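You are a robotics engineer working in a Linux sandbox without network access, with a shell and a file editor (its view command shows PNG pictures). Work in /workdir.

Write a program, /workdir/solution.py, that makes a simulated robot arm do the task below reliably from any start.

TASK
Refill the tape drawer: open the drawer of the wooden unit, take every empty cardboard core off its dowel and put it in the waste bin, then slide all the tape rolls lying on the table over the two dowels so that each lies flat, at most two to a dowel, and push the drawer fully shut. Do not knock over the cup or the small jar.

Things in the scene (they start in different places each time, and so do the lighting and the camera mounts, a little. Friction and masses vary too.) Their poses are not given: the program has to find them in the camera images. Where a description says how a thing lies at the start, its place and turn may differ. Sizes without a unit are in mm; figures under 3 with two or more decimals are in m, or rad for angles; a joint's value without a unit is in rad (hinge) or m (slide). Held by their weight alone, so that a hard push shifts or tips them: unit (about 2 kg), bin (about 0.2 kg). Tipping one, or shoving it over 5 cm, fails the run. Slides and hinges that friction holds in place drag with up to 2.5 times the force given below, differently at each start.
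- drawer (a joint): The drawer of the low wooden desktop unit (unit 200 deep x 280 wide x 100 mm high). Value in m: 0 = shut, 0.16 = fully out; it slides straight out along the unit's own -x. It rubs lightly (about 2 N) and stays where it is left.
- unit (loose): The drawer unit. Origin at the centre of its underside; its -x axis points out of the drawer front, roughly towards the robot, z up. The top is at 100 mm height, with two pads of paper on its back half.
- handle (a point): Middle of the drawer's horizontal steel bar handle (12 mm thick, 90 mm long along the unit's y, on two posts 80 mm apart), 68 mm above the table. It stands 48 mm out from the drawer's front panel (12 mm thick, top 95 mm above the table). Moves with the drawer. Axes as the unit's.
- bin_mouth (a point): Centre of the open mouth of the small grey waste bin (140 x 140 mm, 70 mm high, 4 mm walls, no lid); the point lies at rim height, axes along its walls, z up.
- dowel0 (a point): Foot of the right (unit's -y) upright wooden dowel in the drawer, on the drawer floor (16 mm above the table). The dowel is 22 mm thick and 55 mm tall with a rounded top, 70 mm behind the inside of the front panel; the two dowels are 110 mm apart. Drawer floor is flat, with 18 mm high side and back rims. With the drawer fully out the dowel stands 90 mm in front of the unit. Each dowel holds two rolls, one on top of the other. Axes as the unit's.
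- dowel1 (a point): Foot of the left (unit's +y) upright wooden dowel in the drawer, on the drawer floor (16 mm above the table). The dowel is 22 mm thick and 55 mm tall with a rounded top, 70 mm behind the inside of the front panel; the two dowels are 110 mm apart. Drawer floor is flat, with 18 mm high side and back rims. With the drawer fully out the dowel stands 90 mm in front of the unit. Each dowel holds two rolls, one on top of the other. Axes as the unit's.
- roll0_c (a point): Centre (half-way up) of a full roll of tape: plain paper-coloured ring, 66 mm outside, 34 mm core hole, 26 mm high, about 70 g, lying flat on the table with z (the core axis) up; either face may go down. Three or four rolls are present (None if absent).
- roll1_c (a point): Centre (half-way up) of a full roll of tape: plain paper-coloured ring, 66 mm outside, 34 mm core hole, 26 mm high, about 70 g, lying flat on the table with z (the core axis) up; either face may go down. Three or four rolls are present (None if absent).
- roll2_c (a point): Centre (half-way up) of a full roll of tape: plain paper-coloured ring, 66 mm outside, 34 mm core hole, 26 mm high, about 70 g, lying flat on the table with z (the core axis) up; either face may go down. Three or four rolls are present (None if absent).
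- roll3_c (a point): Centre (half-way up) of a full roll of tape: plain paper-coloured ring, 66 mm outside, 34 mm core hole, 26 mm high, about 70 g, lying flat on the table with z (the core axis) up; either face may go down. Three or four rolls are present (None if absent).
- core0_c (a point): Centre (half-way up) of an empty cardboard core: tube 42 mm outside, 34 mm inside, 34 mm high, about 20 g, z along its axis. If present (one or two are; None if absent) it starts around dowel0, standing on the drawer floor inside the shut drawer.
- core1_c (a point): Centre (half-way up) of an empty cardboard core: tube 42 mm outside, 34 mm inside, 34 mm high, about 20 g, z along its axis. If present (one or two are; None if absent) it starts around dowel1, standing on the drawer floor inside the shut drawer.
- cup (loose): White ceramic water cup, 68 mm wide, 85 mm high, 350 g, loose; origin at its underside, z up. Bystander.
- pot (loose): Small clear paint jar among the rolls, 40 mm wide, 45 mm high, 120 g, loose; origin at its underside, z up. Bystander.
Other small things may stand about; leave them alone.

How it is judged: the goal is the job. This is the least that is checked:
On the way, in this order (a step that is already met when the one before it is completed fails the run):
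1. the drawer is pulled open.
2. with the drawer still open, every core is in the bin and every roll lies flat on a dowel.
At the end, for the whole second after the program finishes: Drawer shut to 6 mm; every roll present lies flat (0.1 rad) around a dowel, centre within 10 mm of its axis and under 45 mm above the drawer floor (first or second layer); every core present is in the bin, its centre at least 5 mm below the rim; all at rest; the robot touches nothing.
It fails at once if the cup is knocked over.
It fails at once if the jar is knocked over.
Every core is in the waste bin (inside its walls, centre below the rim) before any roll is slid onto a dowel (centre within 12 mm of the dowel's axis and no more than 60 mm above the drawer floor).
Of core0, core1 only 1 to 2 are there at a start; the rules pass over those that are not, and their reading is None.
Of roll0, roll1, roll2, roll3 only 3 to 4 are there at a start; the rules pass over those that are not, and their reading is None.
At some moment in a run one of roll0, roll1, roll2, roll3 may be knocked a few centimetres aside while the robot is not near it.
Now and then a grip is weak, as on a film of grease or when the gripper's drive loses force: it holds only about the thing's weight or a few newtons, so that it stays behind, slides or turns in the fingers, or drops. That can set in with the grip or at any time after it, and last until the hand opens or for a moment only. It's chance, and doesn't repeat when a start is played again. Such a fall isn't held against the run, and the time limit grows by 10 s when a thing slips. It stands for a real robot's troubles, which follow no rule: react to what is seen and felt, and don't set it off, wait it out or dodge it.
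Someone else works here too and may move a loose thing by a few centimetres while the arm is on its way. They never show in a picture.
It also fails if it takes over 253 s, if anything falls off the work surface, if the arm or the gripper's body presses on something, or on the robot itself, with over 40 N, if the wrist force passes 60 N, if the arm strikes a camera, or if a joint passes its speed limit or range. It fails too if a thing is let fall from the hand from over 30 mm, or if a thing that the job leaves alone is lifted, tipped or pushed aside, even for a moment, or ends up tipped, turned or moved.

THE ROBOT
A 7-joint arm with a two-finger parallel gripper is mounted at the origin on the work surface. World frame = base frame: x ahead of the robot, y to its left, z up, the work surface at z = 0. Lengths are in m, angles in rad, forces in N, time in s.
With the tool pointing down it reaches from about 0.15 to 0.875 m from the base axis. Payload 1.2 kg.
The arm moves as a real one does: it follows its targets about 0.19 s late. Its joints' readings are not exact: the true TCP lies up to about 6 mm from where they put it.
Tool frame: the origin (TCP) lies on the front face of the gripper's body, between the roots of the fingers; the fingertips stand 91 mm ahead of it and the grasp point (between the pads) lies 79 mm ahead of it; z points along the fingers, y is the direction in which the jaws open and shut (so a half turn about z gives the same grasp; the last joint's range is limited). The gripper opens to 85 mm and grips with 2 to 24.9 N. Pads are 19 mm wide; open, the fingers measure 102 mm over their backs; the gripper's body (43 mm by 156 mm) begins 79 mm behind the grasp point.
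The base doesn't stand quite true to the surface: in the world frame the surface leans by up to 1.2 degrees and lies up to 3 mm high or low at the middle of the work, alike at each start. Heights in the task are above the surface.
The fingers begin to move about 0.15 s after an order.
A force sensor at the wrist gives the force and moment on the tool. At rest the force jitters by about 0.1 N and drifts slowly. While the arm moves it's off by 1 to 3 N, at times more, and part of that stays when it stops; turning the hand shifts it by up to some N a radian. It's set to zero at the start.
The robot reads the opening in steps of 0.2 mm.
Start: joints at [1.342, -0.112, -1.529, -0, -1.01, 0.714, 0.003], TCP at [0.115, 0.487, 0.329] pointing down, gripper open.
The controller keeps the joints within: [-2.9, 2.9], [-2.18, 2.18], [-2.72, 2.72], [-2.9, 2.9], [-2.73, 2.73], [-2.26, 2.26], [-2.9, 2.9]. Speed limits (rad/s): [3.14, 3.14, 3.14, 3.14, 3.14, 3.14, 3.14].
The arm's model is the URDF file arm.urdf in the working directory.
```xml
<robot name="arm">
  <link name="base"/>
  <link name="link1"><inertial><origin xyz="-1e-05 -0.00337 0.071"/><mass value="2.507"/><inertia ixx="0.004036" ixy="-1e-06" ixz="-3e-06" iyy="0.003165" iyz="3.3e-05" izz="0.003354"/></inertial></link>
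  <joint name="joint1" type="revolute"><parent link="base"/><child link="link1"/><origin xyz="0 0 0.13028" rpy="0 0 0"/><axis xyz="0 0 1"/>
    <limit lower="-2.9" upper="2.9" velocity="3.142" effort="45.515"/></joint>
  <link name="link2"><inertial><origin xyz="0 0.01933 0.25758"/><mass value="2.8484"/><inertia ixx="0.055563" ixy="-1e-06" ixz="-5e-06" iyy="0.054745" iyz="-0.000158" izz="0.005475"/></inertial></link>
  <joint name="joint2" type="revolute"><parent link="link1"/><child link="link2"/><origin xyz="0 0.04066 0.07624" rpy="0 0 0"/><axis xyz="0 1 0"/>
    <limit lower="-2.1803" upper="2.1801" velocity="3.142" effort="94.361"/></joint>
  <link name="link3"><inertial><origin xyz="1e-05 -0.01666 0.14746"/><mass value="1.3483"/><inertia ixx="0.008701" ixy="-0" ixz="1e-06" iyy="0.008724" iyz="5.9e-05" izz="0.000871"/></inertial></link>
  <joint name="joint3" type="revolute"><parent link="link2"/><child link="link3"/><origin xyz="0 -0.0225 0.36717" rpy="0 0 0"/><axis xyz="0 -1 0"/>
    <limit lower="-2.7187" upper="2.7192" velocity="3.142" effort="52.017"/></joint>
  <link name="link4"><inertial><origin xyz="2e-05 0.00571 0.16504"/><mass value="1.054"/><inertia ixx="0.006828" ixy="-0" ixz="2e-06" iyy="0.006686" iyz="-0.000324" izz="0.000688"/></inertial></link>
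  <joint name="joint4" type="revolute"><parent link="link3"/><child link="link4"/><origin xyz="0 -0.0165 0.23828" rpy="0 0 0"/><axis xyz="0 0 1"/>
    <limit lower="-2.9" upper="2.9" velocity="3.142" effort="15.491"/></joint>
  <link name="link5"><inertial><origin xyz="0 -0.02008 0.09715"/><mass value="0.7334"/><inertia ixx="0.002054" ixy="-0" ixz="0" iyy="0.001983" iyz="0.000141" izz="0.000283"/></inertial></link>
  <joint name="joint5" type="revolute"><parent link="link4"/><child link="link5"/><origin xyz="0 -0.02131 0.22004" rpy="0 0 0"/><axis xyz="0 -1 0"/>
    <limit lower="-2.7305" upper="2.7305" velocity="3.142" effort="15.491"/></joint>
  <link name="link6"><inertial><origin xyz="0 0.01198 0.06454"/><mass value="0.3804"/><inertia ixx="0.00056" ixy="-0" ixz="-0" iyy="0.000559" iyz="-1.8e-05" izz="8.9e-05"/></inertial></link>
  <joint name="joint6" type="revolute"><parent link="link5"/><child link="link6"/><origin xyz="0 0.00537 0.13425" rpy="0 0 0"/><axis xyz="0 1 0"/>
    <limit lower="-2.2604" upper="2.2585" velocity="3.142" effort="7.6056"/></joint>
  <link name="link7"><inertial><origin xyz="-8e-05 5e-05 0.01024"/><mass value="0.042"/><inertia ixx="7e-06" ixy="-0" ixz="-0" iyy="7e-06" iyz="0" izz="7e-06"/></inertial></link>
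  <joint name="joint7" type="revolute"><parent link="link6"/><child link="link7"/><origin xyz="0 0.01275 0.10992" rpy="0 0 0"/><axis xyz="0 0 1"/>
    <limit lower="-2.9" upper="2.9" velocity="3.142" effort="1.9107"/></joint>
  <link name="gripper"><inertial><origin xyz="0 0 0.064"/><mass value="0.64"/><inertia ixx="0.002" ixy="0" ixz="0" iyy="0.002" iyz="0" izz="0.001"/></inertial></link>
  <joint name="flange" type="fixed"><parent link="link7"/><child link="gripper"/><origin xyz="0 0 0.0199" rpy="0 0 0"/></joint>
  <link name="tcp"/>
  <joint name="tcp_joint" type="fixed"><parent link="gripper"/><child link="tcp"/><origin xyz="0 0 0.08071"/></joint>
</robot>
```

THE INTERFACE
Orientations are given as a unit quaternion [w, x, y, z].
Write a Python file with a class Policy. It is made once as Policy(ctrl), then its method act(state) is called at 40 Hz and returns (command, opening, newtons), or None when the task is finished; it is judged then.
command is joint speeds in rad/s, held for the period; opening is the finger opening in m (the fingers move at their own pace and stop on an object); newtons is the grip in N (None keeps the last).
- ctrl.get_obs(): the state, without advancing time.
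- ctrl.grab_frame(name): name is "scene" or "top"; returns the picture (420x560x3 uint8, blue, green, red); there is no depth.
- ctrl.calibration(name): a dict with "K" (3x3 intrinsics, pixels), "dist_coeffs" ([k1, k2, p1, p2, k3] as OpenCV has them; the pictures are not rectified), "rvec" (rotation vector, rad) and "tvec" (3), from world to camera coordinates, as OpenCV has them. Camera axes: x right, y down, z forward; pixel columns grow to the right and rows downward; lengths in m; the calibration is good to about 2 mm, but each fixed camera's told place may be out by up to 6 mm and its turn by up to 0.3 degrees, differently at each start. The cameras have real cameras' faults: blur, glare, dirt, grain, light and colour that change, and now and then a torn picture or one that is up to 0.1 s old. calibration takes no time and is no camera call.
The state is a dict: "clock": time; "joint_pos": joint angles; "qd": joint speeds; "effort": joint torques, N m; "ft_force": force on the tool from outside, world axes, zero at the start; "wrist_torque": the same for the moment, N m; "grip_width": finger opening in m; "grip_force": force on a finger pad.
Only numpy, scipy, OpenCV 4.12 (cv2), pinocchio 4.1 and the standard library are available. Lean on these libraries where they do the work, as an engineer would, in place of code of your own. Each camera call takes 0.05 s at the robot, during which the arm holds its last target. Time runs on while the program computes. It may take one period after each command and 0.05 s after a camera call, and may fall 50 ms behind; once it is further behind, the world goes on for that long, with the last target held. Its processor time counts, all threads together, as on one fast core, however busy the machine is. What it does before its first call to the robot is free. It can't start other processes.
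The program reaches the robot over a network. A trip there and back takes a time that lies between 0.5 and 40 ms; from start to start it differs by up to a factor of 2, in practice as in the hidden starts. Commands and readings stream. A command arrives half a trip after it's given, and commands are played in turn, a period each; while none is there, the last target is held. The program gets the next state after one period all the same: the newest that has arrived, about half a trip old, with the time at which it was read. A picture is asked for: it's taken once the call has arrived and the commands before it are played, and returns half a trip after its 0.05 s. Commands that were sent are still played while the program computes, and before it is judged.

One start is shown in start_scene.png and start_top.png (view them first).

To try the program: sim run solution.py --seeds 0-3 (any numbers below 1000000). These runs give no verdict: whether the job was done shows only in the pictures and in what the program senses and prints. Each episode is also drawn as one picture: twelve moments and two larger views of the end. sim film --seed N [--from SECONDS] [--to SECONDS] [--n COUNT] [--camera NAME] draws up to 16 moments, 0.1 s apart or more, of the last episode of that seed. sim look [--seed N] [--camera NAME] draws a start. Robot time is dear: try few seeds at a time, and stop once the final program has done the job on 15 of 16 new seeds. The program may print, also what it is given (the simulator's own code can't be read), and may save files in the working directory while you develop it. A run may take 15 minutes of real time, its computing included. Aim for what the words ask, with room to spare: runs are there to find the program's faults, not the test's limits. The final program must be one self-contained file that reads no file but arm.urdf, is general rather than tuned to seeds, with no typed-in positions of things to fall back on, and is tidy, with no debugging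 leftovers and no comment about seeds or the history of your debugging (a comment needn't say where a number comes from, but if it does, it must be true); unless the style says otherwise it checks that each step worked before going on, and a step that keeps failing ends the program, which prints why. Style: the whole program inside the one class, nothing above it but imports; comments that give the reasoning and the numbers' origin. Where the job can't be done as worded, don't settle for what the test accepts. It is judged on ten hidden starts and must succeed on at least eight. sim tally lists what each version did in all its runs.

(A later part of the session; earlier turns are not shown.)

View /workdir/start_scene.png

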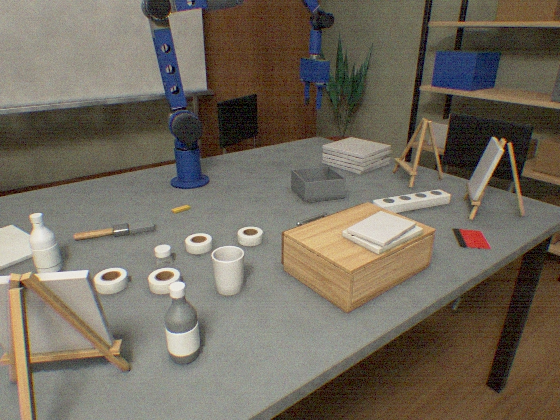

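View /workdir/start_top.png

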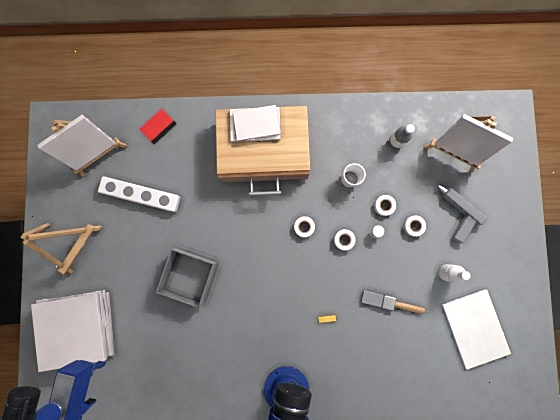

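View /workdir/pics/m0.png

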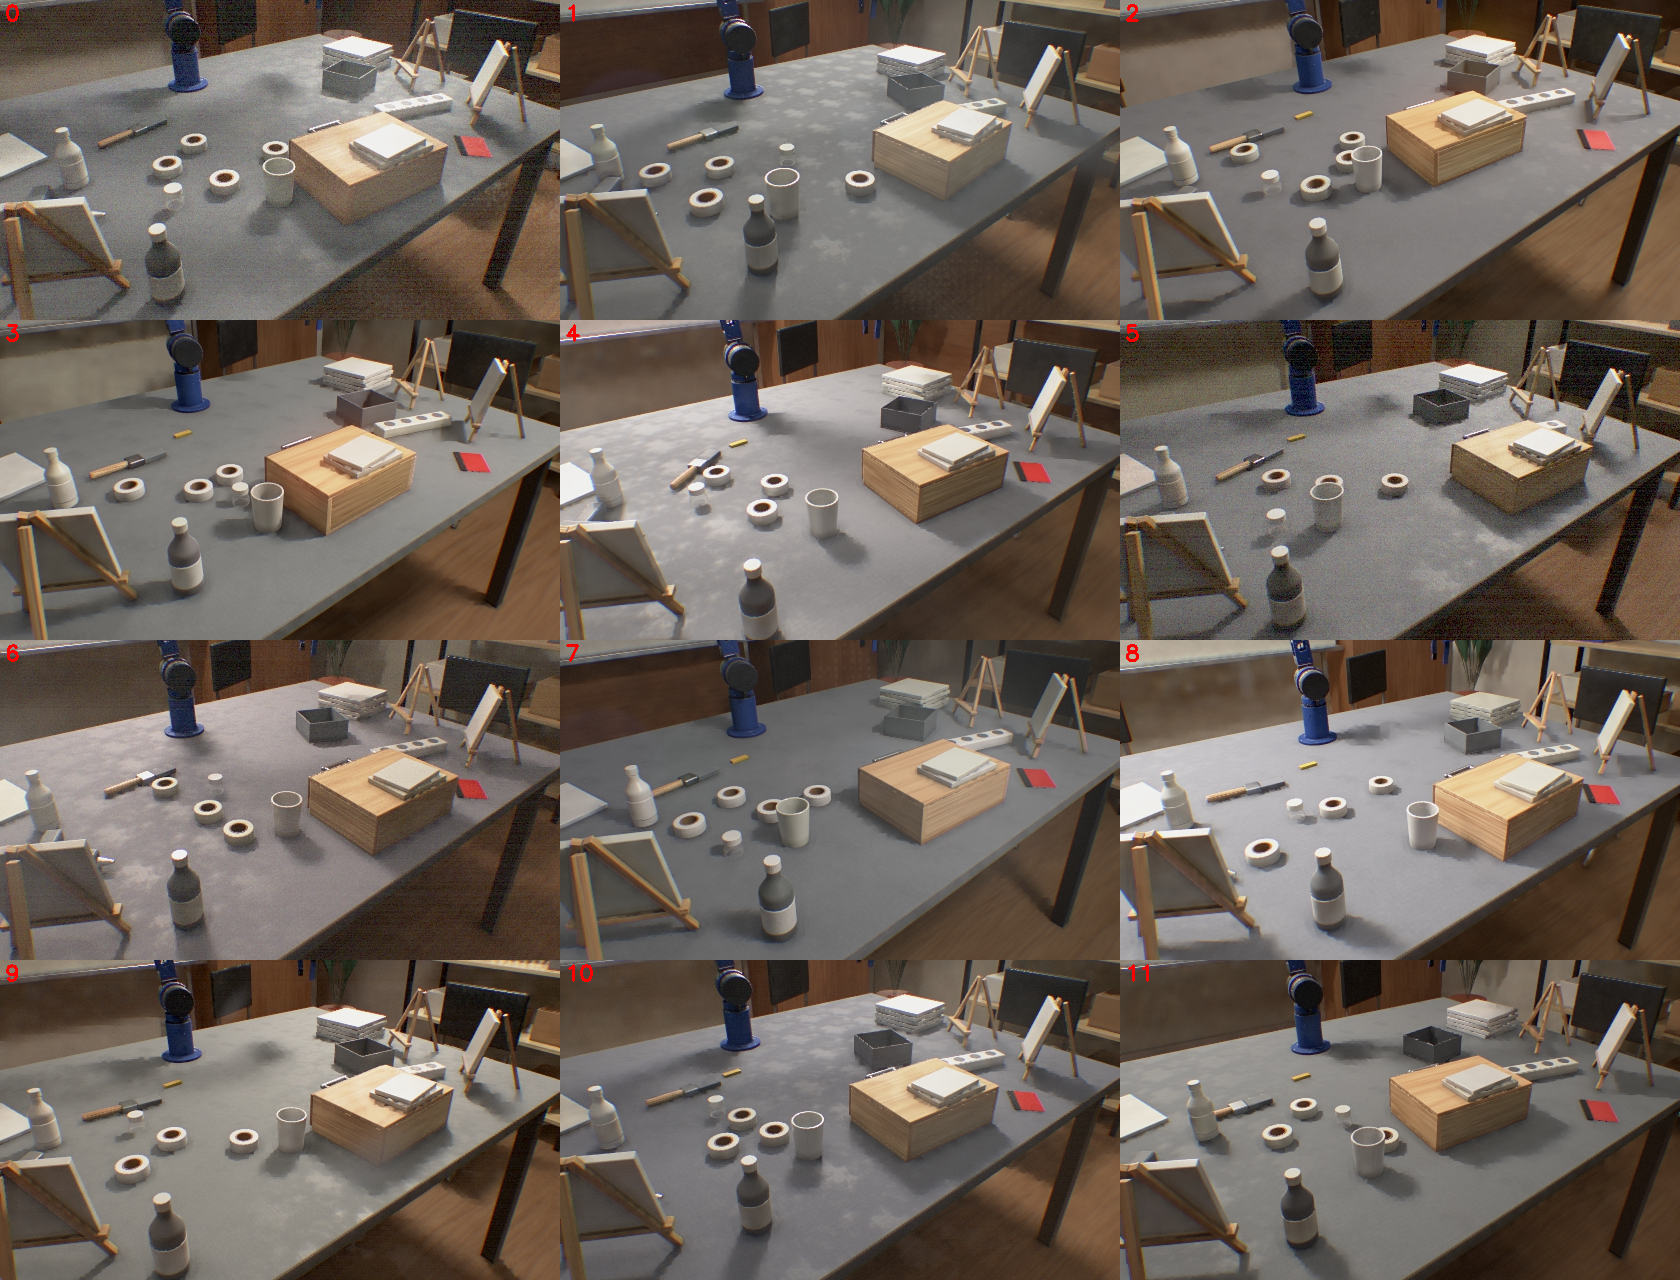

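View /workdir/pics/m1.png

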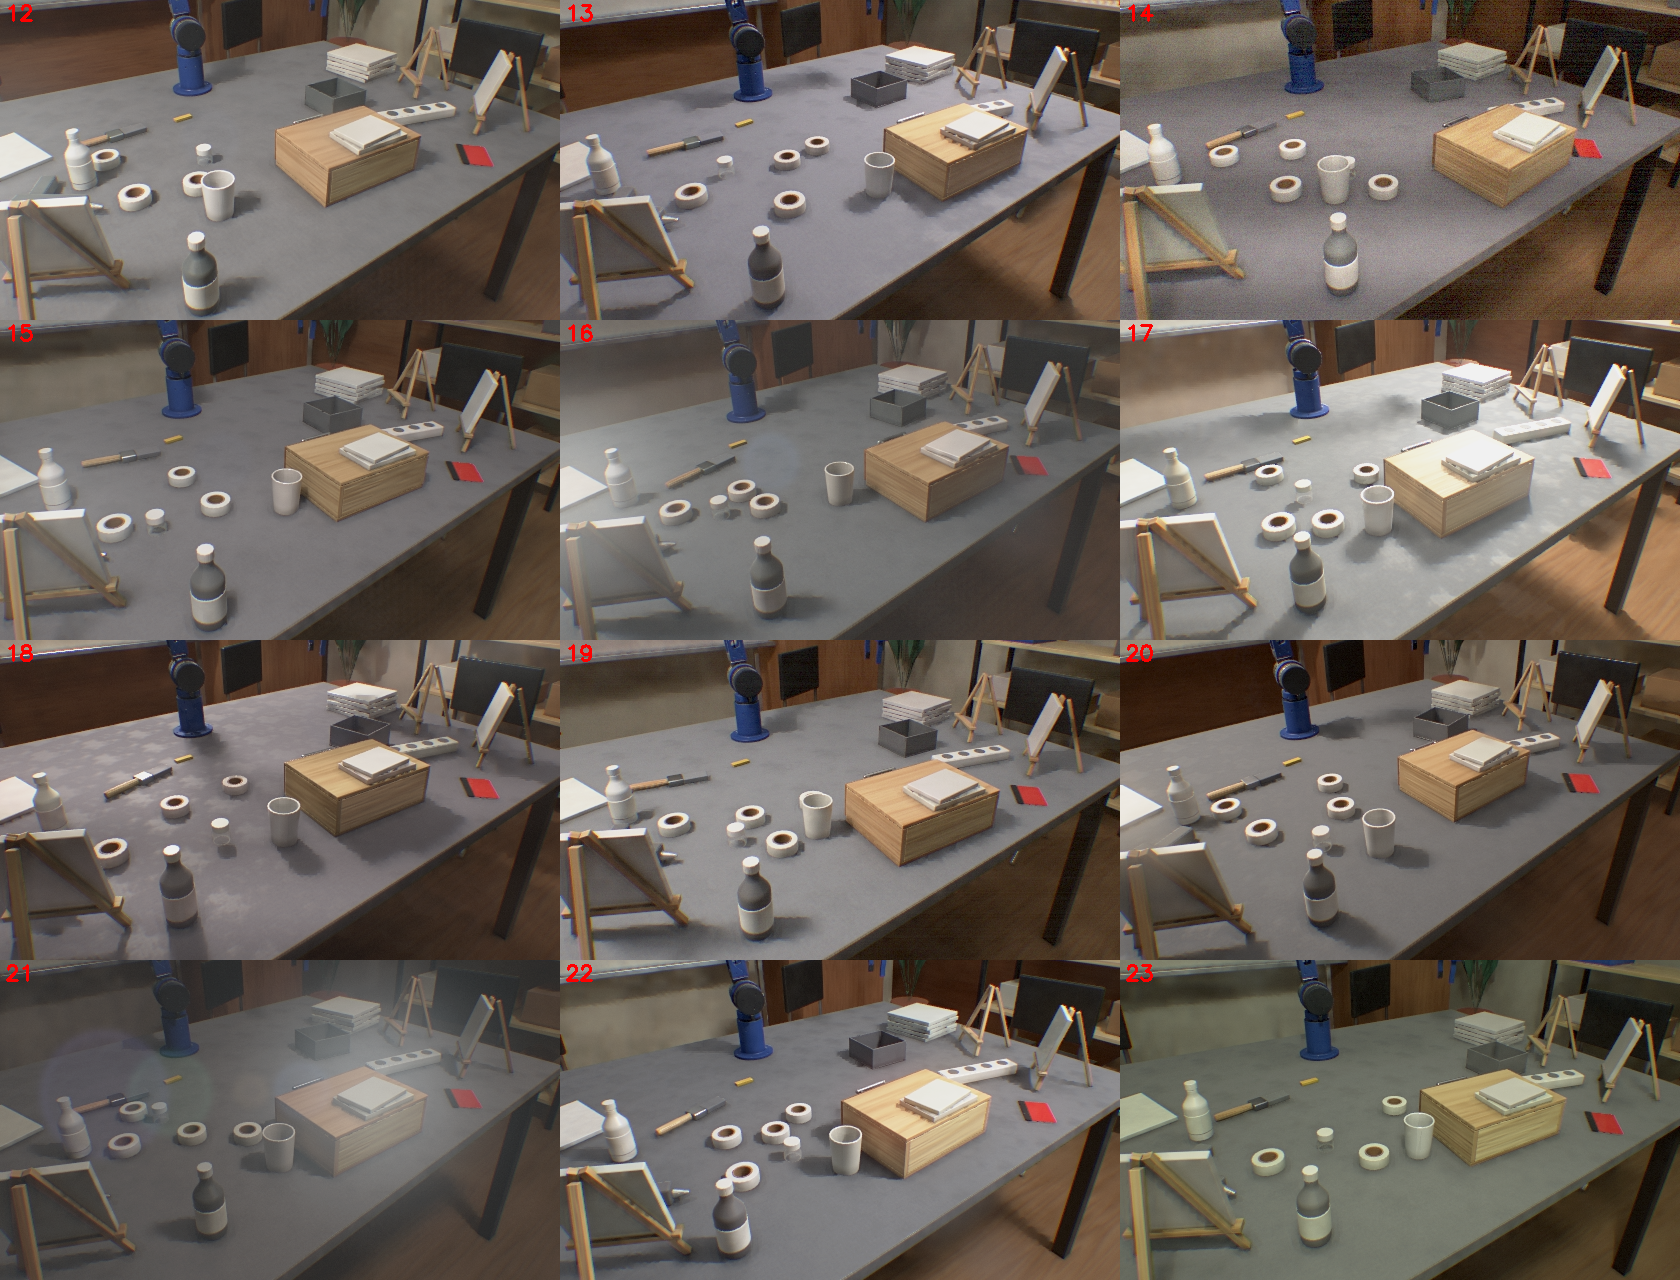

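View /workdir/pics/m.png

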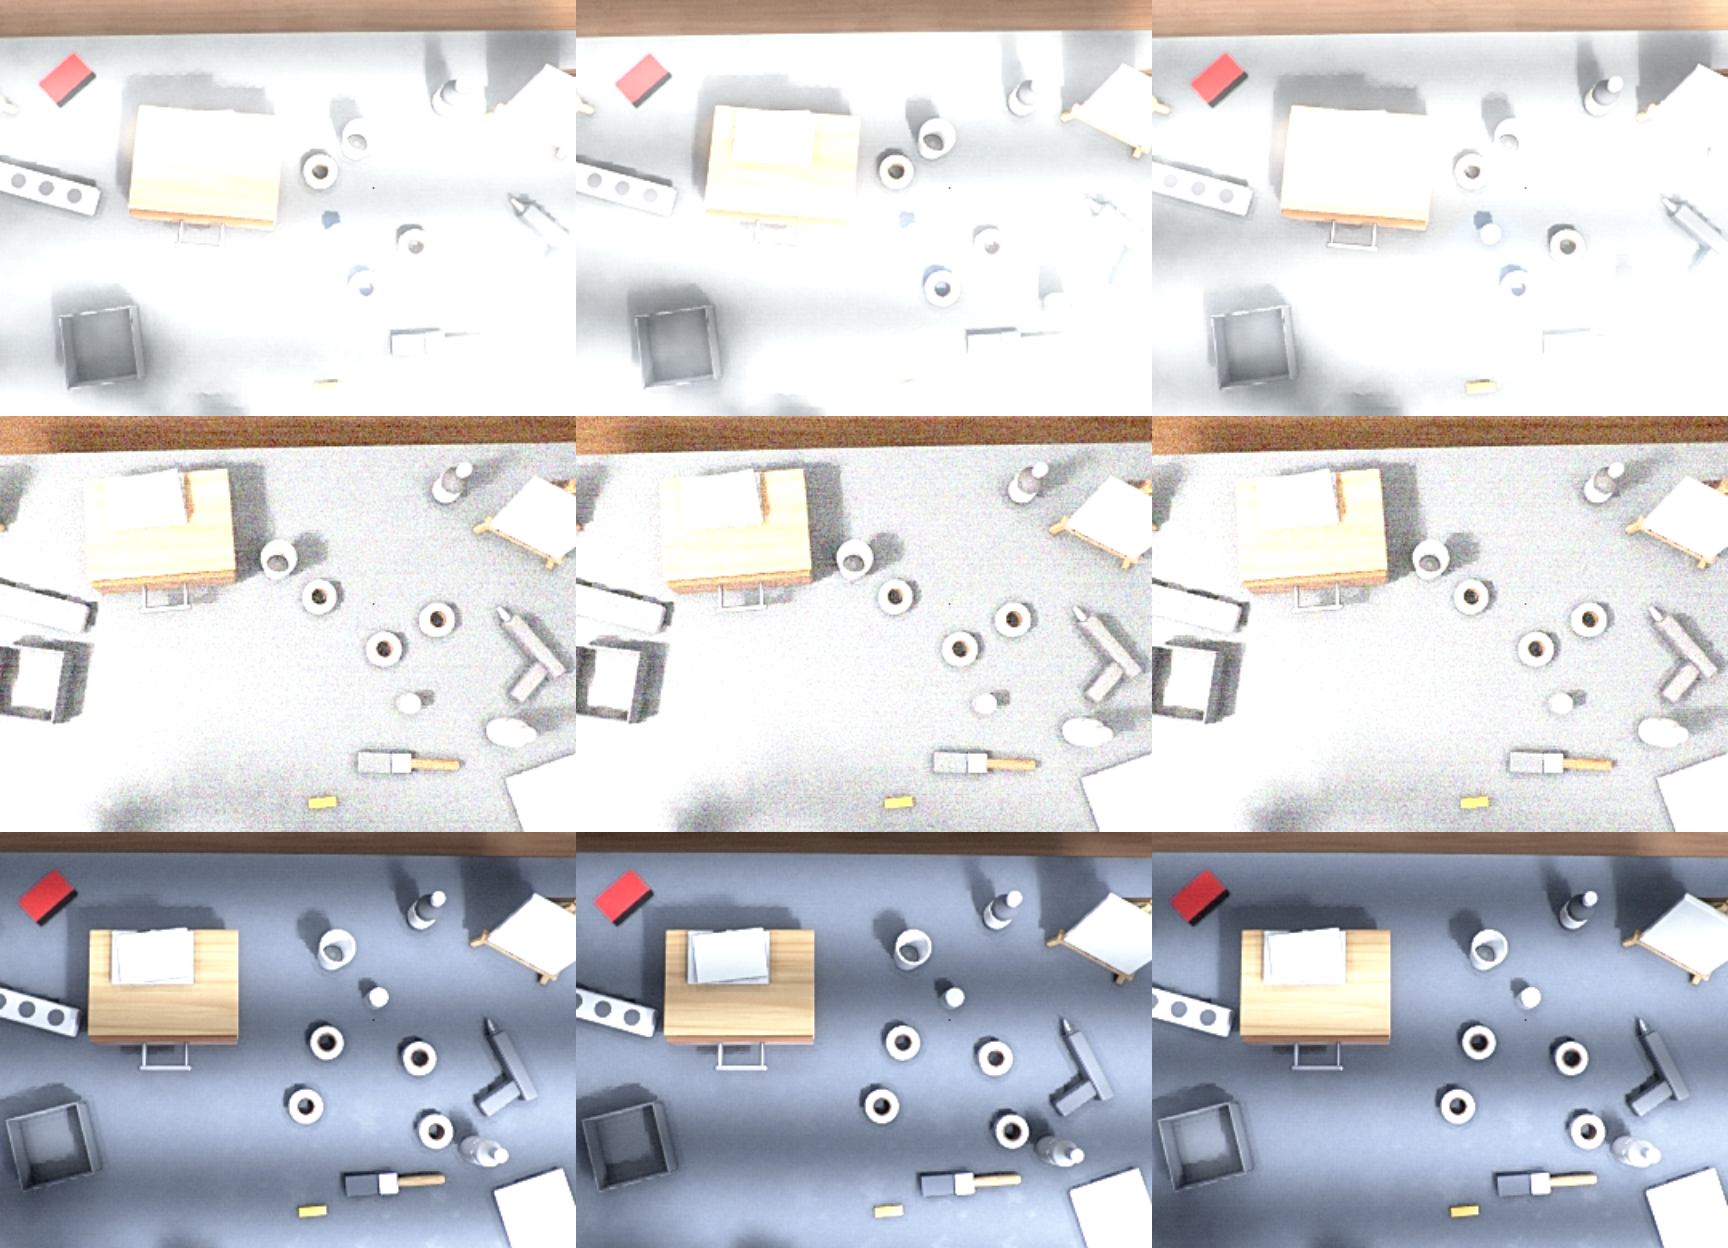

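```bash
cd /workdir; cat > dev/p0.py <<'E'
import pickle,cv2,numpy as np
def load(i):
    d=pickle.load(open('data/s%02d.pkl'%i,'rb')); C={}
    for n in ('top','scene'):
        c=d[n+'_cal']; R=cv2.Rodrigues(c['rvec'])[0]
        im=cv2.undistort(np.median(d[n],0).astype('float32'),c['K'],c['dist_coeffs'])
        C[n]=dict(P=c['K']@np.c_[R,c['tvec']],im=im,c=-R.T@c['tvec'])
    return C
def ortho(c,im,z,x0,x1,y0,y1,res):
    H=c['P']@np.array([[0,-res,x1],[-res,0,y1],[0,0,z],[0,0,1]])
    return cv2.warpPerspective(im,H,(int((y1-y0)/res),int((x1-x0)/res)),flags=cv2.INTER_CUBIC|cv2.WARP_INVERSE_MAP)
if __name__=='__main__':
    r=[]
    for i in (12,4):
        C=load(i)
        r.append(np.hstack([ortho(C[n],C[n]['im'],z,.1,.95,-.6,.5,.0018) for n,z in (('top',.026),('scene',.026),('top',.1))]))
    cv2.imwrite('pics/m.png',np.vstack(r))
    C=load(4)
    cv2.imwrite('pics/m0.png',np.hstack([cv2.resize(C['top']['im'][90:230,170:310],None,fx=6,fy=6,interpolation=cv2.INTER_CUBIC),cv2.resize(C['scene']['im'][160:300,290:460],None,fx=6,fy=6,interpolation=cv2.INTER_CUBIC)]))
E
python3 dev/p0.py
```

View /workdir/pics/m.png

View /workdir/pics/m0.png

```text
[ WARN:0@0.203] global loadsave.cpp:1063 imwrite_ Unsupported depth image for selected encoder is fallbacked to CV_8U.
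```

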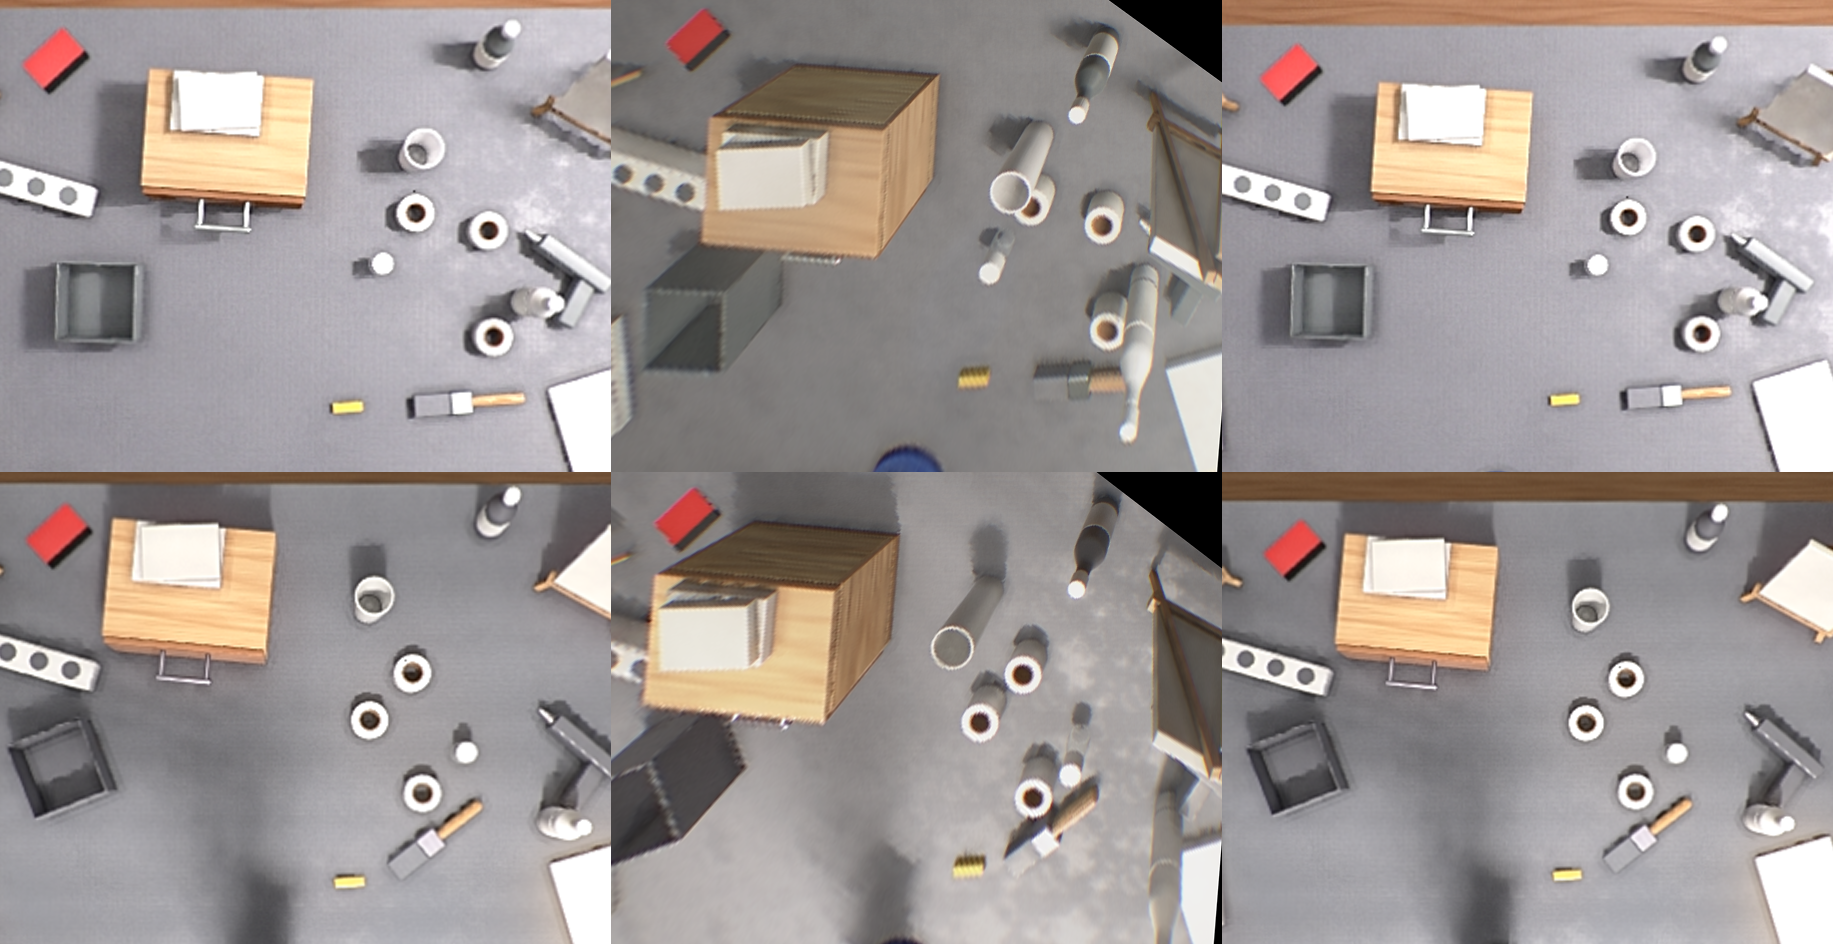

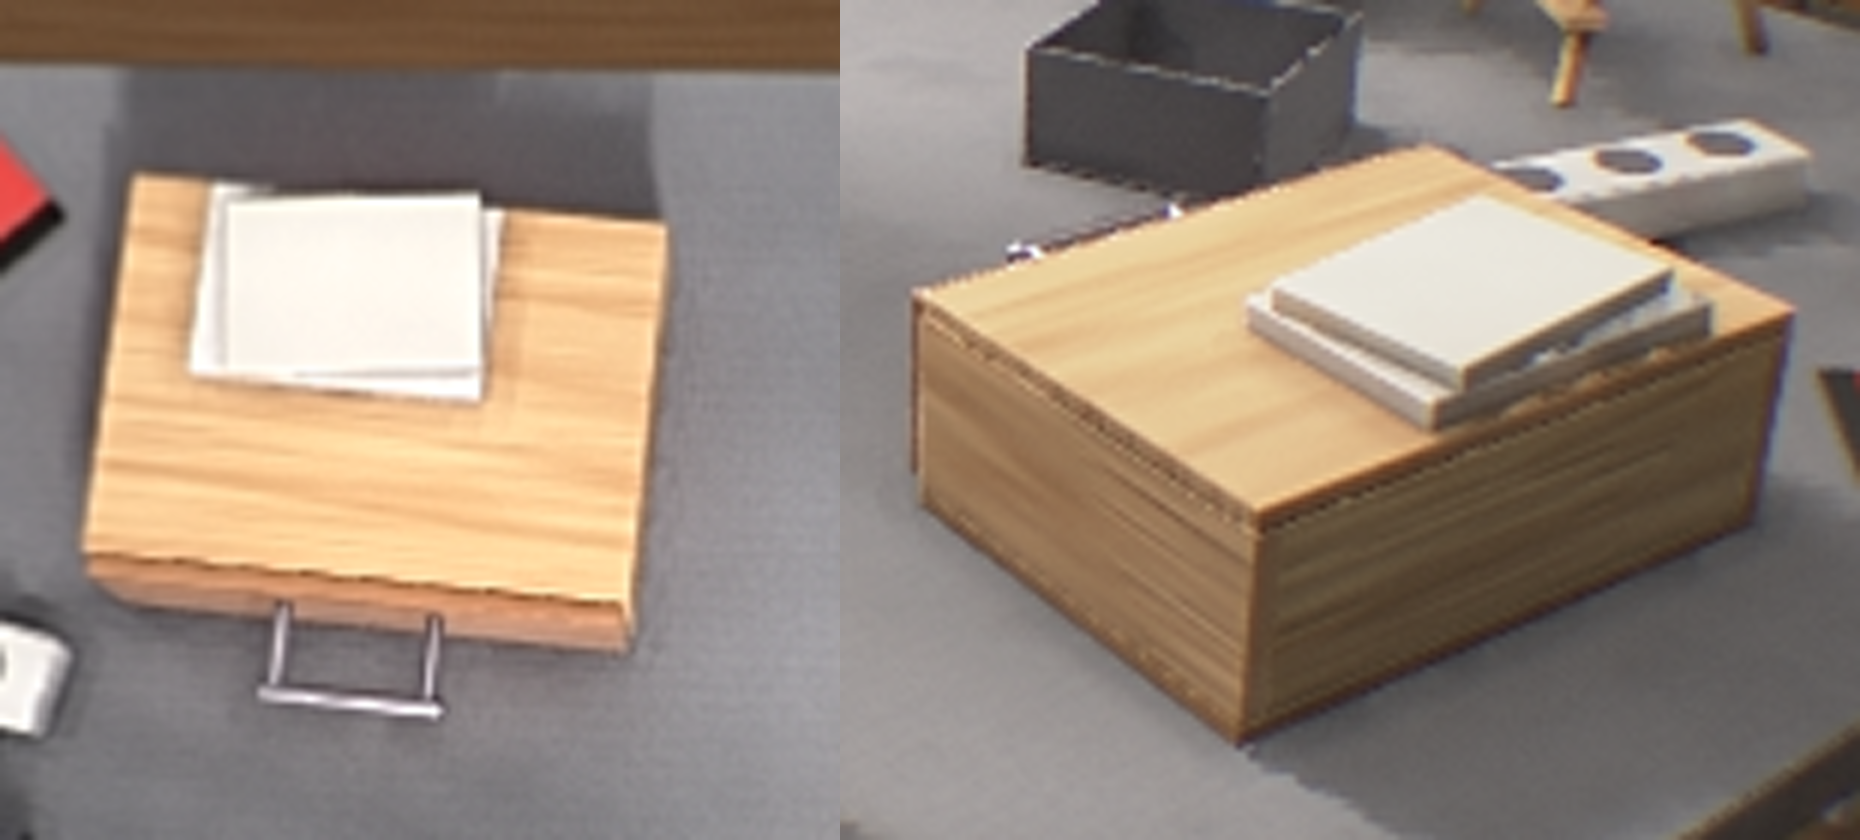

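```bash
cd /workdir; cat > dev/vis.py <<'E'
import pickle,cv2,numpy as np,time
from types import SimpleNamespace as NS
from scipy.optimize import least_squares
from scipy.spatial.transform import Rotation
class V:
    def __init__(self,cal,tab=np.eye(4)):
        self.cams=[]
        for name in ('top','scene'):
            c=cal[name]; T=np.c_[cv2.Rodrigues(c['rvec'])[0],c['tvec']]@tab
            cam=NS(name=name,K=c['K'],R0=T[:,:3],eye0=-T[:,:3].T@T[:,3],maps=cv2.initUndistortRectifyMap(c['K'],c['dist_coeffs'],None,c['K'],(560,420),cv2.CV_32FC1))
            self.aim(cam,np.zeros(6)); self.cams.append(cam)
    @staticmethod
    def aim(cam,d):
        R=cv2.Rodrigues(d[3:])[0]@cam.R0
        cam.eye=cam.eye0+d[:3]; cam.P=cam.K@np.c_[R,-R@cam.eye]
    def develop(self,cam,frames):
        img=cv2.remap(np.median(frames,0).astype(np.float32),*cam.maps,cv2.INTER_LINEAR,borderMode=cv2.BORDER_REPLICATE)
        cam.img=img
        s=cv2.GaussianBlur(img,(0,0),.7)
        gx,gy=cv2.Sobel(s,-1,1,0,scale=1/8),cv2.Sobel(s,-1,0,1,scale=1/8)
        xx,yy,xy=(gx*gx).mean(2),(gy*gy).mean(2),(gx*gy).mean(2)
        floor=4*np.median((xx+yy)[::4,::4])+2
        cam.edges=np.dstack([xx-yy,2*xy])/(xx+yy+floor)[...,None]
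    @staticmethod
    def project(cam,p):
        h=p@cam.P[:,:3].T+cam.P[:,3]
        return h[...,:2]/h[...,2:]
    @staticmethod
    def sample(img,uv):
        return cv2.remap(img,uv.astype(np.float32),None,cv2.INTER_LINEAR)
    @staticmethod
    def placed(pose,p):
        pose=np.asarray(pose)[...,None,:]; c,s=np.cos(pose[...,2]),np.sin(pose[...,2])
        x=pose[...,0]+c*p[:,0]-s*p[:,1]; y=pose[...,1]+s*p[:,0]+c*p[:,1]
        return np.stack([x,y,np.broadcast_to(p[:,2],x.shape)],-1)
    @staticmethod
    def wire(segs,step):
        pts,tan=[],[]
        for a,b in np.array(segs,float):
            L=np.linalg.norm(b-a); n=max(2,round(L/step))
            pts.append(a+np.outer((np.arange(n)+.5)/n,b-a)); tan.append(np.tile((b-a)/L,(n,1)))
        return np.vstack(pts),np.vstack(tan)
    def unit_wire(self,cam,step):
        a,b,h=.1,.14,.1
        segs=[[(-a,-b,h),(-a,b,h)],[(-a,-b,h),(a,-b,h)],[(-a,b,h),(a,b,h)],[(a,-b,h),(a,-.05,h)],[(a,.1,h),(a,b,h)]]
        if cam.name=='scene':
            segs+=[[(-a,-b,0),(a,-b,0)],[(a,-b,0),(a,b,0)],[(a,b,0),(a,b,h)],[(a,-b,0),(a,-b,h)]]
        return self.wire(segs,step)
    def bin_wire(self,cam,step):
        k=np.array([(-1,-1),(1,-1),(1,1),(-1,1),(-1,-1)])
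        rings=[(.069,.07)]+([(.066,.004)] if cam.name=='top' else [])
        return self.wire([[(*(r*k[i]),z),(*(r*k[i+1]),z)] for r,z in rings for i in range(4)],step)
    def normals(self,cam,pose,wire):
        uv=self.project(cam,self.placed(pose,wire[0])); t=self.project(cam,self.placed(pose,wire[0]+.002*wire[1]))-uv
        t/=np.linalg.norm(t,axis=-1,keepdims=True)
        return uv,t[...,::-1]*[1,-1]
    def search(self,cams,model,centre,span,step,yaws,spacing=.025):
        g=[np.arange(-s,s+1e-9,step) for s in np.broadcast_to(span,2)]
        xy=np.stack(np.meshgrid(*g),-1).reshape(-1,2)+centre[:2]
        score=np.zeros((len(yaws),len(xy)))
        for cam in cams:
            wire=model(cam,spacing); field=cv2.GaussianBlur(cam.edges,(0,0),max(.5,step*130))
            shift=xy@cam.P[:,:2].T
            for i,yaw in enumerate(centre[2]+yaws):
                n=self.normals(cam,[*centre[:2],yaw],wire)[1]
                h=(self.placed([0,0,yaw],wire[0])@cam.P[:,:3].T+cam.P[:,3]).astype(np.float32)+shift[:,None].astype(np.float32)
                f=self.sample(field,h[...,:2]/h[...,2:])
                score[i]+=f.reshape(len(xy),-1)@np.c_[n[:,0]**2-n[:,1]**2,2*n[:,0]*n[:,1]].ravel().astype(np.float32)/len(n)
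        i,j=np.unravel_index(score.argmax(),score.shape)
        return np.r_[xy[j],centre[2]+yaws[i]],score[i,j]/len(cams)
    def snap(self,cam,pose,wire,reach):
        uv,n=self.normals(cam,pose,wire)
        s=np.arange(-reach-1,reach+1.01,.25)
        t=n[:,::-1]*[1,-1]
        prof=sum(self.sample(cam.img,(uv+k*t)[:,None]+s[:,None]*n[:,None]) for k in (-1.5,-.5,.5,1.5))/4
        g=np.linalg.norm(prof[:,8:]-prof[:,:-8],axis=2); s=s[4:-4]
        w=np.maximum(g-.7*g.max(1,keepdims=True),0)+1e-9
        off=(w*s).sum(1)/w.sum(1)
        return uv+off[:,None]*n,n,(g.max(1)>12)&(abs(off)<reach-.5)
    def ortho(self,cam,img,z,lo,hi,res):
        H=cam.P@np.array([[0,res,lo[0]],[res,0,lo[1]],[0,0,z],[0,0,1]])
        return cv2.warpPerspective(img,H,(int((hi[1]-lo[1])/res),int((hi[0]-lo[0])/res)),flags=cv2.INTER_LINEAR|cv2.WARP_INVERSE_MAP,borderMode=cv2.BORDER_REPLICATE)
    def ring_map(self,cam,z,r_in,r_out,r_max,lo,hi,res=.002):
        n=int(r_max/res)+1; r=np.hypot(*np.mgrid[-n:n+1,-n:n+1])*res
        mask=(r<=r_max).astype(np.float32); mask/=mask.sum()
        t=(np.clip((r-r_in)/.003+.5,0,1)*np.clip((r_out-r)/.003+.5,0,1)).astype(np.float32)
        t-=(t*mask).sum(); t*=mask/np.sqrt((t*t*mask).sum())
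        v=self.ortho(cam,cam.img[...,0],z,lo,hi,res)
        var=cv2.filter2D(v*v,-1,mask)-cv2.filter2D(v,-1,mask)**2
        return cv2.filter2D(v,-1,t)/np.sqrt(np.maximum(var,0)+16)
    @staticmethod
    def peaks(m,lo,thr,gap,res=.002,most=8):
        m=m.copy(); out=[]
        while len(out)<most:
            _,v,_,(j,i)=cv2.minMaxLoc(m)
            if v<thr: break
            w=np.maximum(m[max(i-2,0):i+3,max(j-2,0):j+3]-(v-.1),0); M=cv2.moments(w)
            out.append((np.array([max(i-2,0)+M['m01']/M['m00'],max(j-2,0)+M['m10']/M['m00']])*res+lo,v))
            cv2.circle(m,(j,i),int(gap/res),-1,-1)
        return out
def load(i,tab=np.eye(4)):
    d=pickle.load(open('data/s%02d.pkl'%i,'rb')); v=V({n:d[n+'_cal'] for n in ('top','scene')},tab)
    for c in v.cams: v.develop(c,d[c.name])
    return v
if __name__=='__main__':
  np.set_printoptions(precision=3,suppress=True,linewidth=200)
  tri=[]
  for i in range(24):
    v=load(i); t0=time.process_time(); U=[]
    for c in v.cams:
        p,s=v.search([c],v.unit_wire,np.array([.68,.05,0]),(.18,.25),.01,np.arange(-.36,.37,.06))
        p,s=v.search([c],v.unit_wire,p,.012,.002,np.arange(-.05,.051,.01),.012); U.append((p,s))
    b,sb=v.search(v.cams[:1],v.bin_wire,np.array([.35,.3,0]),.22,.006,np.arange(-.78,.78,.087))
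    print(i,U[0][0],U[1][0]-U[0][0],'%.2f %.2f'%(U[0][1],U[1][1]),b,'%.2f'%sb,'t %.2f'%(time.process_time()-t0))
    lo,hi=np.array([.15,-.6]),np.array([.85,.2])
    pk=[v.peaks(v.ring_map(c,.026,.017,.033,r,lo,hi),lo,.5,.04) for c,r in zip(v.cams,(.038,.033))]
    for p in pk: print('     ',' '.join('%s%.2f'%(a,b) for a,b in p))
    for a,sa in pk[0]:
      for b,sb in pk[1]:
        if sa>.75 and sb>.75 and np.linalg.norm(a-b)<.05:
            X=cv2.triangulatePoints(v.cams[0].P,v.cams[1].P,*[v.project(c,np.r_[p,.026]).reshape(2,1) for c,p in zip(v.cams,(a,b))]).ravel(); tri.append([i,*X[:3]/X[3]-[0,0,.026]])
    X=cv2.triangulatePoints(v.cams[0].P,v.cams[1].P,*[v.project(c,np.r_[p[0][:2],.1]).reshape(2,1) for c,p in zip(v.cams,U)]).ravel(); print('   unit z',X[2]/X[3]-.1)
  tri=np.array(tri); A=np.c_[np.ones(len(tri)),tri[:,1:3]-[.5,0]]; k=np.linalg.lstsq(A,tri[:,3])[0]; print(k*1000,np.std(A@k-tri[:,3]))
E
python3 dev/vis.py
```

```text
0 [ 0.786  0.068 -0.1  ] [-0.01   0.006 -0.01 ] 0.95 0.63 [0.364 0.446 0.264] 0.74 t 0.66
      [ 0.578 -0.034]0.91 [ 0.418 -0.178]0.90 [ 0.481 -0.278]0.86 [ 0.614 -0.201]0.85
      [ 0.563 -0.029]0.94 [ 0.462 -0.274]0.93 [ 0.599 -0.198]0.93 [ 0.398 -0.173]0.93 [ 0.845 -0.432]0.61 [ 0.262 -0.204]0.58 [ 0.716 -0.399]0.57 [ 0.292 -0.37 ]0.56
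   unit z 0.006070461672373073
1 [0.744 0.176 0.09 ] [ 0.012 -0.018  0.01 ] 0.95 0.66 [ 0.418  0.434 -0.258] 0.70 t 0.66
      [ 0.453 -0.274]0.87 [ 0.393 -0.404]0.86 [ 0.705 -0.058]0.84 [ 0.567 -0.352]0.78
      [ 0.462 -0.285]0.94 [ 0.576 -0.363]0.94 [ 0.717 -0.073]0.93 [ 0.402 -0.414]0.93 [ 0.33  -0.344]0.58 [ 0.758 -0.334]0.57 [0.544 0.197]0.55 [ 0.32  -0.188]0.54
   unit z -0.008921664793915832
2 [ 0.662  0.088 -0.08 ] [-0.006 -0.002  0.   ] 0.93 0.82 [0.382 0.44  0.351] 0.66 t 0.67
      [ 0.553 -0.161]0.91 [ 0.47  -0.104]0.91 [ 0.602 -0.274]0.87 [ 0.348 -0.35 ]0.83
      [ 0.466 -0.104]0.94 [ 0.596 -0.272]0.94 [ 0.342 -0.346]0.93 [ 0.556 -0.393]0.75 [ 0.546 -0.162]0.68 [ 0.265 -0.137]0.61 [ 0.31  -0.244]0.59 [ 0.764 -0.35 ]0.58
   unit z 0.0018945452228172344
3 [0.734 0.028 0.02 ] [ 0.004 -0.004  0.   ] 0.95 0.75 [ 0.46   0.404 -0.171] 0.69 t 0.66
      [ 0.526 -0.152]0.88 [ 0.543 -0.246]0.86 [ 0.44  -0.374]0.82
      [ 0.53 -0.15]0.94 [ 0.546 -0.242]0.93 [ 0.441 -0.368]0.92 [ 0.645 -0.232]0.64 [ 0.27  -0.166]0.62 [ 0.747 -0.382]0.61 [ 0.776 -0.48 ]0.61 [ 0.358 -0.258]0.58
   unit z -0.0027452594086954107
4 [ 0.73  0.15 -0.09] [0.    0.004 0.   ] 0.94 0.88 [0.418 0.38  0.351] 0.68 t 0.59
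      [ 0.504 -0.165]0.88 [ 0.372 -0.26 ]0.87 [ 0.589 -0.242]0.85
      [ 0.364 -0.258]0.95 [ 0.585 -0.239]0.94 [ 0.499 -0.163]0.94 [ 0.512 -0.345]0.80 [ 0.249 -0.136]0.62 [ 0.38 -0.36]0.58 [ 0.438 -0.336]0.56 [ 0.572 -0.176]0.55
   unit z 0.0009269009553892205
5 [ 0.762  0.224 -0.04 ] [ 0.006 -0.006  0.   ] 0.95 0.58 [ 0.328  0.356 -0.084] 0.76 t 0.59
      [ 0.611 -0.057]0.85 [ 0.525 -0.188]0.82 [ 0.425 -0.278]0.82
      [ 0.614 -0.061]0.94 [ 0.424 -0.28 ]0.94 [ 0.524 -0.189]0.66 [ 0.643 -0.394]0.66 [ 0.366 -0.388]0.63 [ 0.258 -0.142]0.60 [ 0.32 -0.23]0.58 [ 0.349 -0.32 ]0.57
   unit z -0.0039060218986657624
6 [ 0.776  0.13  -0.02 ] [0.004 0.    0.   ] 0.93 0.70 [ 0.316  0.368 -0.345] 0.62 t 0.60
      [ 0.65  -0.191]0.87 [ 0.535 -0.203]0.86 [ 0.363 -0.235]0.85
      [ 0.538 -0.2  ]0.94 [ 0.651 -0.188]0.94 [ 0.364 -0.231]0.94 [ 0.449 -0.494]0.64 [ 0.322 -0.198]0.59 [0.702 0.197]0.58 [ 0.748 -0.118]0.57 [ 0.152 -0.499]0.53
   unit z -0.0017275081788975244
7 [ 0.75   0.104 -0.05 ] [ 0.004  0.002 -0.01 ] 0.95 0.81 [0.394 0.41  0.351] 0.68 t 0.64
      [ 0.546 -0.212]0.89 [ 0.557 -0.093]0.88 [ 0.425 -0.255]0.86 [ 0.478 -0.379]0.83
      [ 0.556 -0.088]0.93 [ 0.418 -0.247]0.92 [ 0.47  -0.371]0.90 [ 0.54  -0.208]0.88 [ 0.615 -0.368]0.69 [ 0.254 -0.134]0.61 [ 0.254 -0.298]0.56 [ 0.302 -0.506]0.53
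   unit z -0.001114079921021277
8 [0.782 0.118 0.06 ] [ 0.012 -0.01   0.   ] 0.95 0.68 [ 0.388  0.398 -0.171] 0.68 t 0.66
      [ 0.508 -0.198]0.87 [ 0.477 -0.038]0.87 [ 0.585 -0.398]0.84
      [ 0.594 -0.394]0.96 [ 0.522 -0.199]0.95 [ 0.494 -0.043]0.95 [ 0.555 -0.277]0.79 [ 0.492 -0.277]0.69 [ 0.296 -0.317]0.61 [ 0.284 -0.162]0.61 [ 0.35  -0.266]0.57
   unit z -0.007272042308280213
9 [0.764 0.176 0.05 ] [-0.01  -0.002  0.01 ] 0.67 0.69 [ 0.466  0.44  -0.171] 0.63 t 0.64
      [ 0.518 -0.261]0.73 [ 0.627 -0.136]0.72 [ 0.575 -0.373]0.70 [ 0.699 -0.055]0.52
      [ 0.617 -0.136]0.95 [ 0.507 -0.261]0.94 [ 0.563 -0.371]0.93 [ 0.453 -0.346]0.82 [ 0.337 -0.23 ]0.64 [ 0.152 -0.24 ]0.62 [ 0.258 -0.136]0.61 [ 0.566 -0.298]0.60
   unit z 0.0036454912389573824
10 [ 0.744  0.116 -0.07 ] [0.004 0.004 0.   ] 0.95 0.74 [ 0.406  0.302 -0.258] 0.66 t 0.64
      [ 0.483 -0.227]0.89 [ 0.587 -0.199]0.87 [ 0.559 -0.307]0.84
      [ 0.562 -0.302]0.94 [ 0.59  -0.195]0.94 [ 0.487 -0.222]0.93 [ 0.471 -0.291]0.72 [0.446 0.197]0.65 [ 0.306 -0.372]0.60 [ 0.306 -0.214]0.59 [ 0.706 -0.312]0.57
   unit z -0.0006235323997962477
11 [ 0.642  0.1   -0.09 ] [ 0.006 -0.008 -0.   ] 0.76 0.80 [0.292 0.308 0.09 ] 0.55 t 0.64
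      [ 0.636 -0.122]0.72 [ 0.483 -0.309]0.58
      [ 0.484 -0.311]0.94 [ 0.403 -0.212]0.94 [ 0.568 -0.169]0.69 [0.295 0.197]0.67 [ 0.422 -0.55 ]0.62 [ 0.339 -0.391]0.61 [ 0.257 -0.144]0.61 [ 0.342 -0.284]0.59
   unit z -0.004399526602629891
12 [ 0.696  0.086 -0.07 ] [ 0.01  -0.012  0.01 ] 0.93 0.73 [0.406 0.32  0.003] 0.71 t 0.59
      [ 0.567 -0.248]0.85 [ 0.344 -0.388]0.84 [ 0.536 -0.379]0.81
      [ 0.544 -0.383]0.94 [ 0.355 -0.392]0.91 [ 0.525 -0.179]0.77 [ 0.576 -0.256]0.74 [ 0.433 -0.514]0.68 [ 0.844 -0.53 ]0.59 [ 0.28  -0.164]0.59 [ 0.286 -0.276]0.59
   unit z -0.007387116496008372
13 [ 0.764  0.192 -0.05 ] [-0.002 -0.008  0.   ] 0.92 0.73 [0.31  0.344 0.003] 0.53 t 0.68
      [ 0.493 -0.039]0.88 [ 0.509 -0.141]0.87 [ 0.676 -0.229]0.84 [ 0.515 -0.386]0.81
      [ 0.492 -0.044]0.96 [ 0.506 -0.144]0.95 [ 0.67  -0.231]0.94 [ 0.508 -0.386]0.94 [ 0.495 -0.323]0.74 [0.378 0.197]0.64 [ 0.298 -0.34 ]0.62 [ 0.312 -0.25 ]0.61
   unit z -0.0010758412972062675
14 [0.78  0.162 0.08 ] [ 0.    -0.006  0.   ] 0.92 0.66 [ 0.316  0.362 -0.171] 0.63 t 0.67
      [ 0.421 -0.227]0.88 [ 0.692 -0.137]0.86 [ 0.575 -0.311]0.84 [ 0.355 -0.377]0.81
      [ 0.419 -0.228]0.93 [ 0.692 -0.14 ]0.93 [ 0.573 -0.312]0.93 [ 0.352 -0.377]0.92 [0.63  0.196]0.63 [ 0.262 -0.16 ]0.59 [ 0.152 -0.517]0.58 [ 0.254 -0.29 ]0.57
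   unit z -0.0014690898297964189
15 [ 0.716  0.12  -0.09 ] [ 0.006 -0.008 -0.   ] 0.94 0.76 [ 0.394  0.362 -0.084] 0.69 t 0.68
      [ 0.448 -0.214]0.90 [ 0.604 -0.208]0.87 [ 0.559 -0.415]0.85
      [ 0.606 -0.212]0.94 [ 0.451 -0.217]0.92 [ 0.559 -0.416]0.92 [ 0.634 -0.348]0.65 [ 0.267 -0.14 ]0.59 [ 0.288 -0.382]0.56 [ 0.76  -0.482]0.55 [ 0.718 -0.046]0.55
   unit z -0.004310330766949116
16 [ 0.744  0.144 -0.03 ] [ 0.014  0.    -0.   ] 0.93 0.71 [0.364 0.404 0.09 ] 0.50 t 0.67
      [ 0.577 -0.239]0.88 [ 0.483 -0.251]0.86 [ 0.473 -0.406]0.83
      [ 0.496 -0.244]0.94 [ 0.589 -0.232]0.94 [ 0.484 -0.396]0.94 [ 0.589 -0.31 ]0.82 [ 0.327 -0.268]0.64 [ 0.357 -0.21 ]0.61 [ 0.396 -0.43 ]0.60 [ 0.716 -0.028]0.60
   unit z -0.005756823000851799
17 [ 0.716  0.038 -0.03 ] [ 0.01 -0.01  0.01] 0.96 0.73 [0.358 0.35  0.09 ] 0.72 t 0.67
      [ 0.513 -0.089]0.88 [ 0.368 -0.286]0.86 [ 0.639 -0.266]0.85 [ 0.585 -0.352]0.83 [ 0.705 -0.187]0.51
      [ 0.526 -0.098]0.96 [ 0.594 -0.358]0.96 [ 0.649 -0.273]0.95 [ 0.378 -0.294]0.95 [ 0.342 -0.258]0.67 [ 0.564 -0.306]0.66 [ 0.332 -0.418]0.61 [ 0.269 -0.164]0.59
   unit z -0.006829424210670981
18 [ 0.694  0.11  -0.08 ] [ 0.01  -0.006 -0.01 ] 0.89 0.73 [0.454 0.374 0.177] 0.79 t 0.68
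      [ 0.468 -0.097]0.88 [ 0.474 -0.264]0.71 [ 0.563 -0.438]0.70
      [ 0.482 -0.266]0.95 [ 0.479 -0.101]0.92 [ 0.568 -0.437]0.91 [ 0.718 -0.261]0.75 [ 0.281 -0.14 ]0.59 [ 0.702 -0.362]0.56 [ 0.362 -0.374]0.56 [ 0.544 -0.136]0.54
   unit z -0.005403841188847694
19 [ 0.776  0.074 -0.09 ] [-0.006 -0.006  0.   ] 0.93 0.83 [0.412 0.398 0.003] 0.67 t 0.66
      [ 0.673 -0.232]0.87 [ 0.559 -0.083]0.87 [ 0.537 -0.241]0.85 [ 0.467 -0.395]0.82 [ 0.845 -0.377]0.65
      [ 0.664 -0.236]0.94 [ 0.525 -0.244]0.93 [ 0.451 -0.397]0.93 [ 0.631 -0.299]0.80 [ 0.229 -0.328]0.73 [ 0.706 -0.096]0.64 [ 0.39  -0.443]0.64 [ 0.246 -0.426]0.60
   unit z 0.0010320608478499999
20 [0.654 0.15  0.   ] [ 0.008 -0.004  0.01 ] 0.94 0.79 [0.346 0.368 0.264] 0.56 t 0.68
      [ 0.547 -0.168]0.88 [ 0.515 -0.356]0.82 [ 0.42  -0.124]0.82 [ 0.368 -0.386]0.81 [ 0.731 -0.185]0.52
      [ 0.426 -0.122]0.95 [ 0.516 -0.35 ]0.95 [ 0.551 -0.165]0.95 [ 0.37  -0.378]0.95 [ 0.697 -0.264]0.70 [ 0.27  -0.162]0.60 [ 0.726 -0.322]0.58 [ 0.152 -0.432]0.56
   unit z -0.004185116510781892
21 [ 0.764  0.064 -0.08 ] [-0.012 -0.002  0.   ] 0.96 0.72 [ 0.346  0.38  -0.171] 0.72 t 0.77
      [ 0.62  -0.132]0.90 [ 0.533 -0.23 ]0.88 [ 0.341 -0.294]0.86 [ 0.475 -0.368]0.84
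      [ 0.522 -0.232]0.91 [ 0.61  -0.135]0.90 [ 0.327 -0.296]0.89 [ 0.461 -0.371]0.89 [ 0.252 -0.138]0.65 [ 0.41 -0.29]0.56 [ 0.758 -0.338]0.54 [ 0.234 -0.306]0.53
   unit z 0.004508353684461355
22 [0.73  0.076 0.03 ] [0.    0.002 0.   ] 0.96 0.80 [ 0.31   0.314 -0.084] 0.70 t 0.65
      [ 0.49  -0.105]0.90 [ 0.536 -0.195]0.89 [ 0.483 -0.296]0.86 [ 0.64  -0.326]0.85 [ 0.735 -0.134]0.52
      [ 0.49 -0.1 ]0.94 [ 0.535 -0.19 ]0.93 [ 0.48  -0.289]0.92 [ 0.638 -0.319]0.92 [ 0.637 -0.24 ]0.82 [0.37  0.197]0.68 [0.726 0.12 ]0.61 [ 0.26  -0.158]0.60
   unit z 0.000495952122490359
23 [ 0.708  0.126 -0.08 ] [0.002 0.004 0.   ] 0.96 0.77 [0.448 0.428 0.003] 0.66 t 0.74
      [ 0.494 -0.012]0.91 [ 0.664 -0.181]0.90 [ 0.56  -0.376]0.88
      [ 0.496 -0.008]0.93 [ 0.664 -0.174]0.93 [ 0.558 -0.367]0.92 [ 0.29  -0.306]0.62 [ 0.264 -0.159]0.60 [ 0.696 -0.332]0.57 [ 0.326 -0.246]0.56 [ 0.34  -0.404]0.55
   unit z 0.0001730863201980931
[-0.445 -1.378 -2.867] 0.004573843957749351
```

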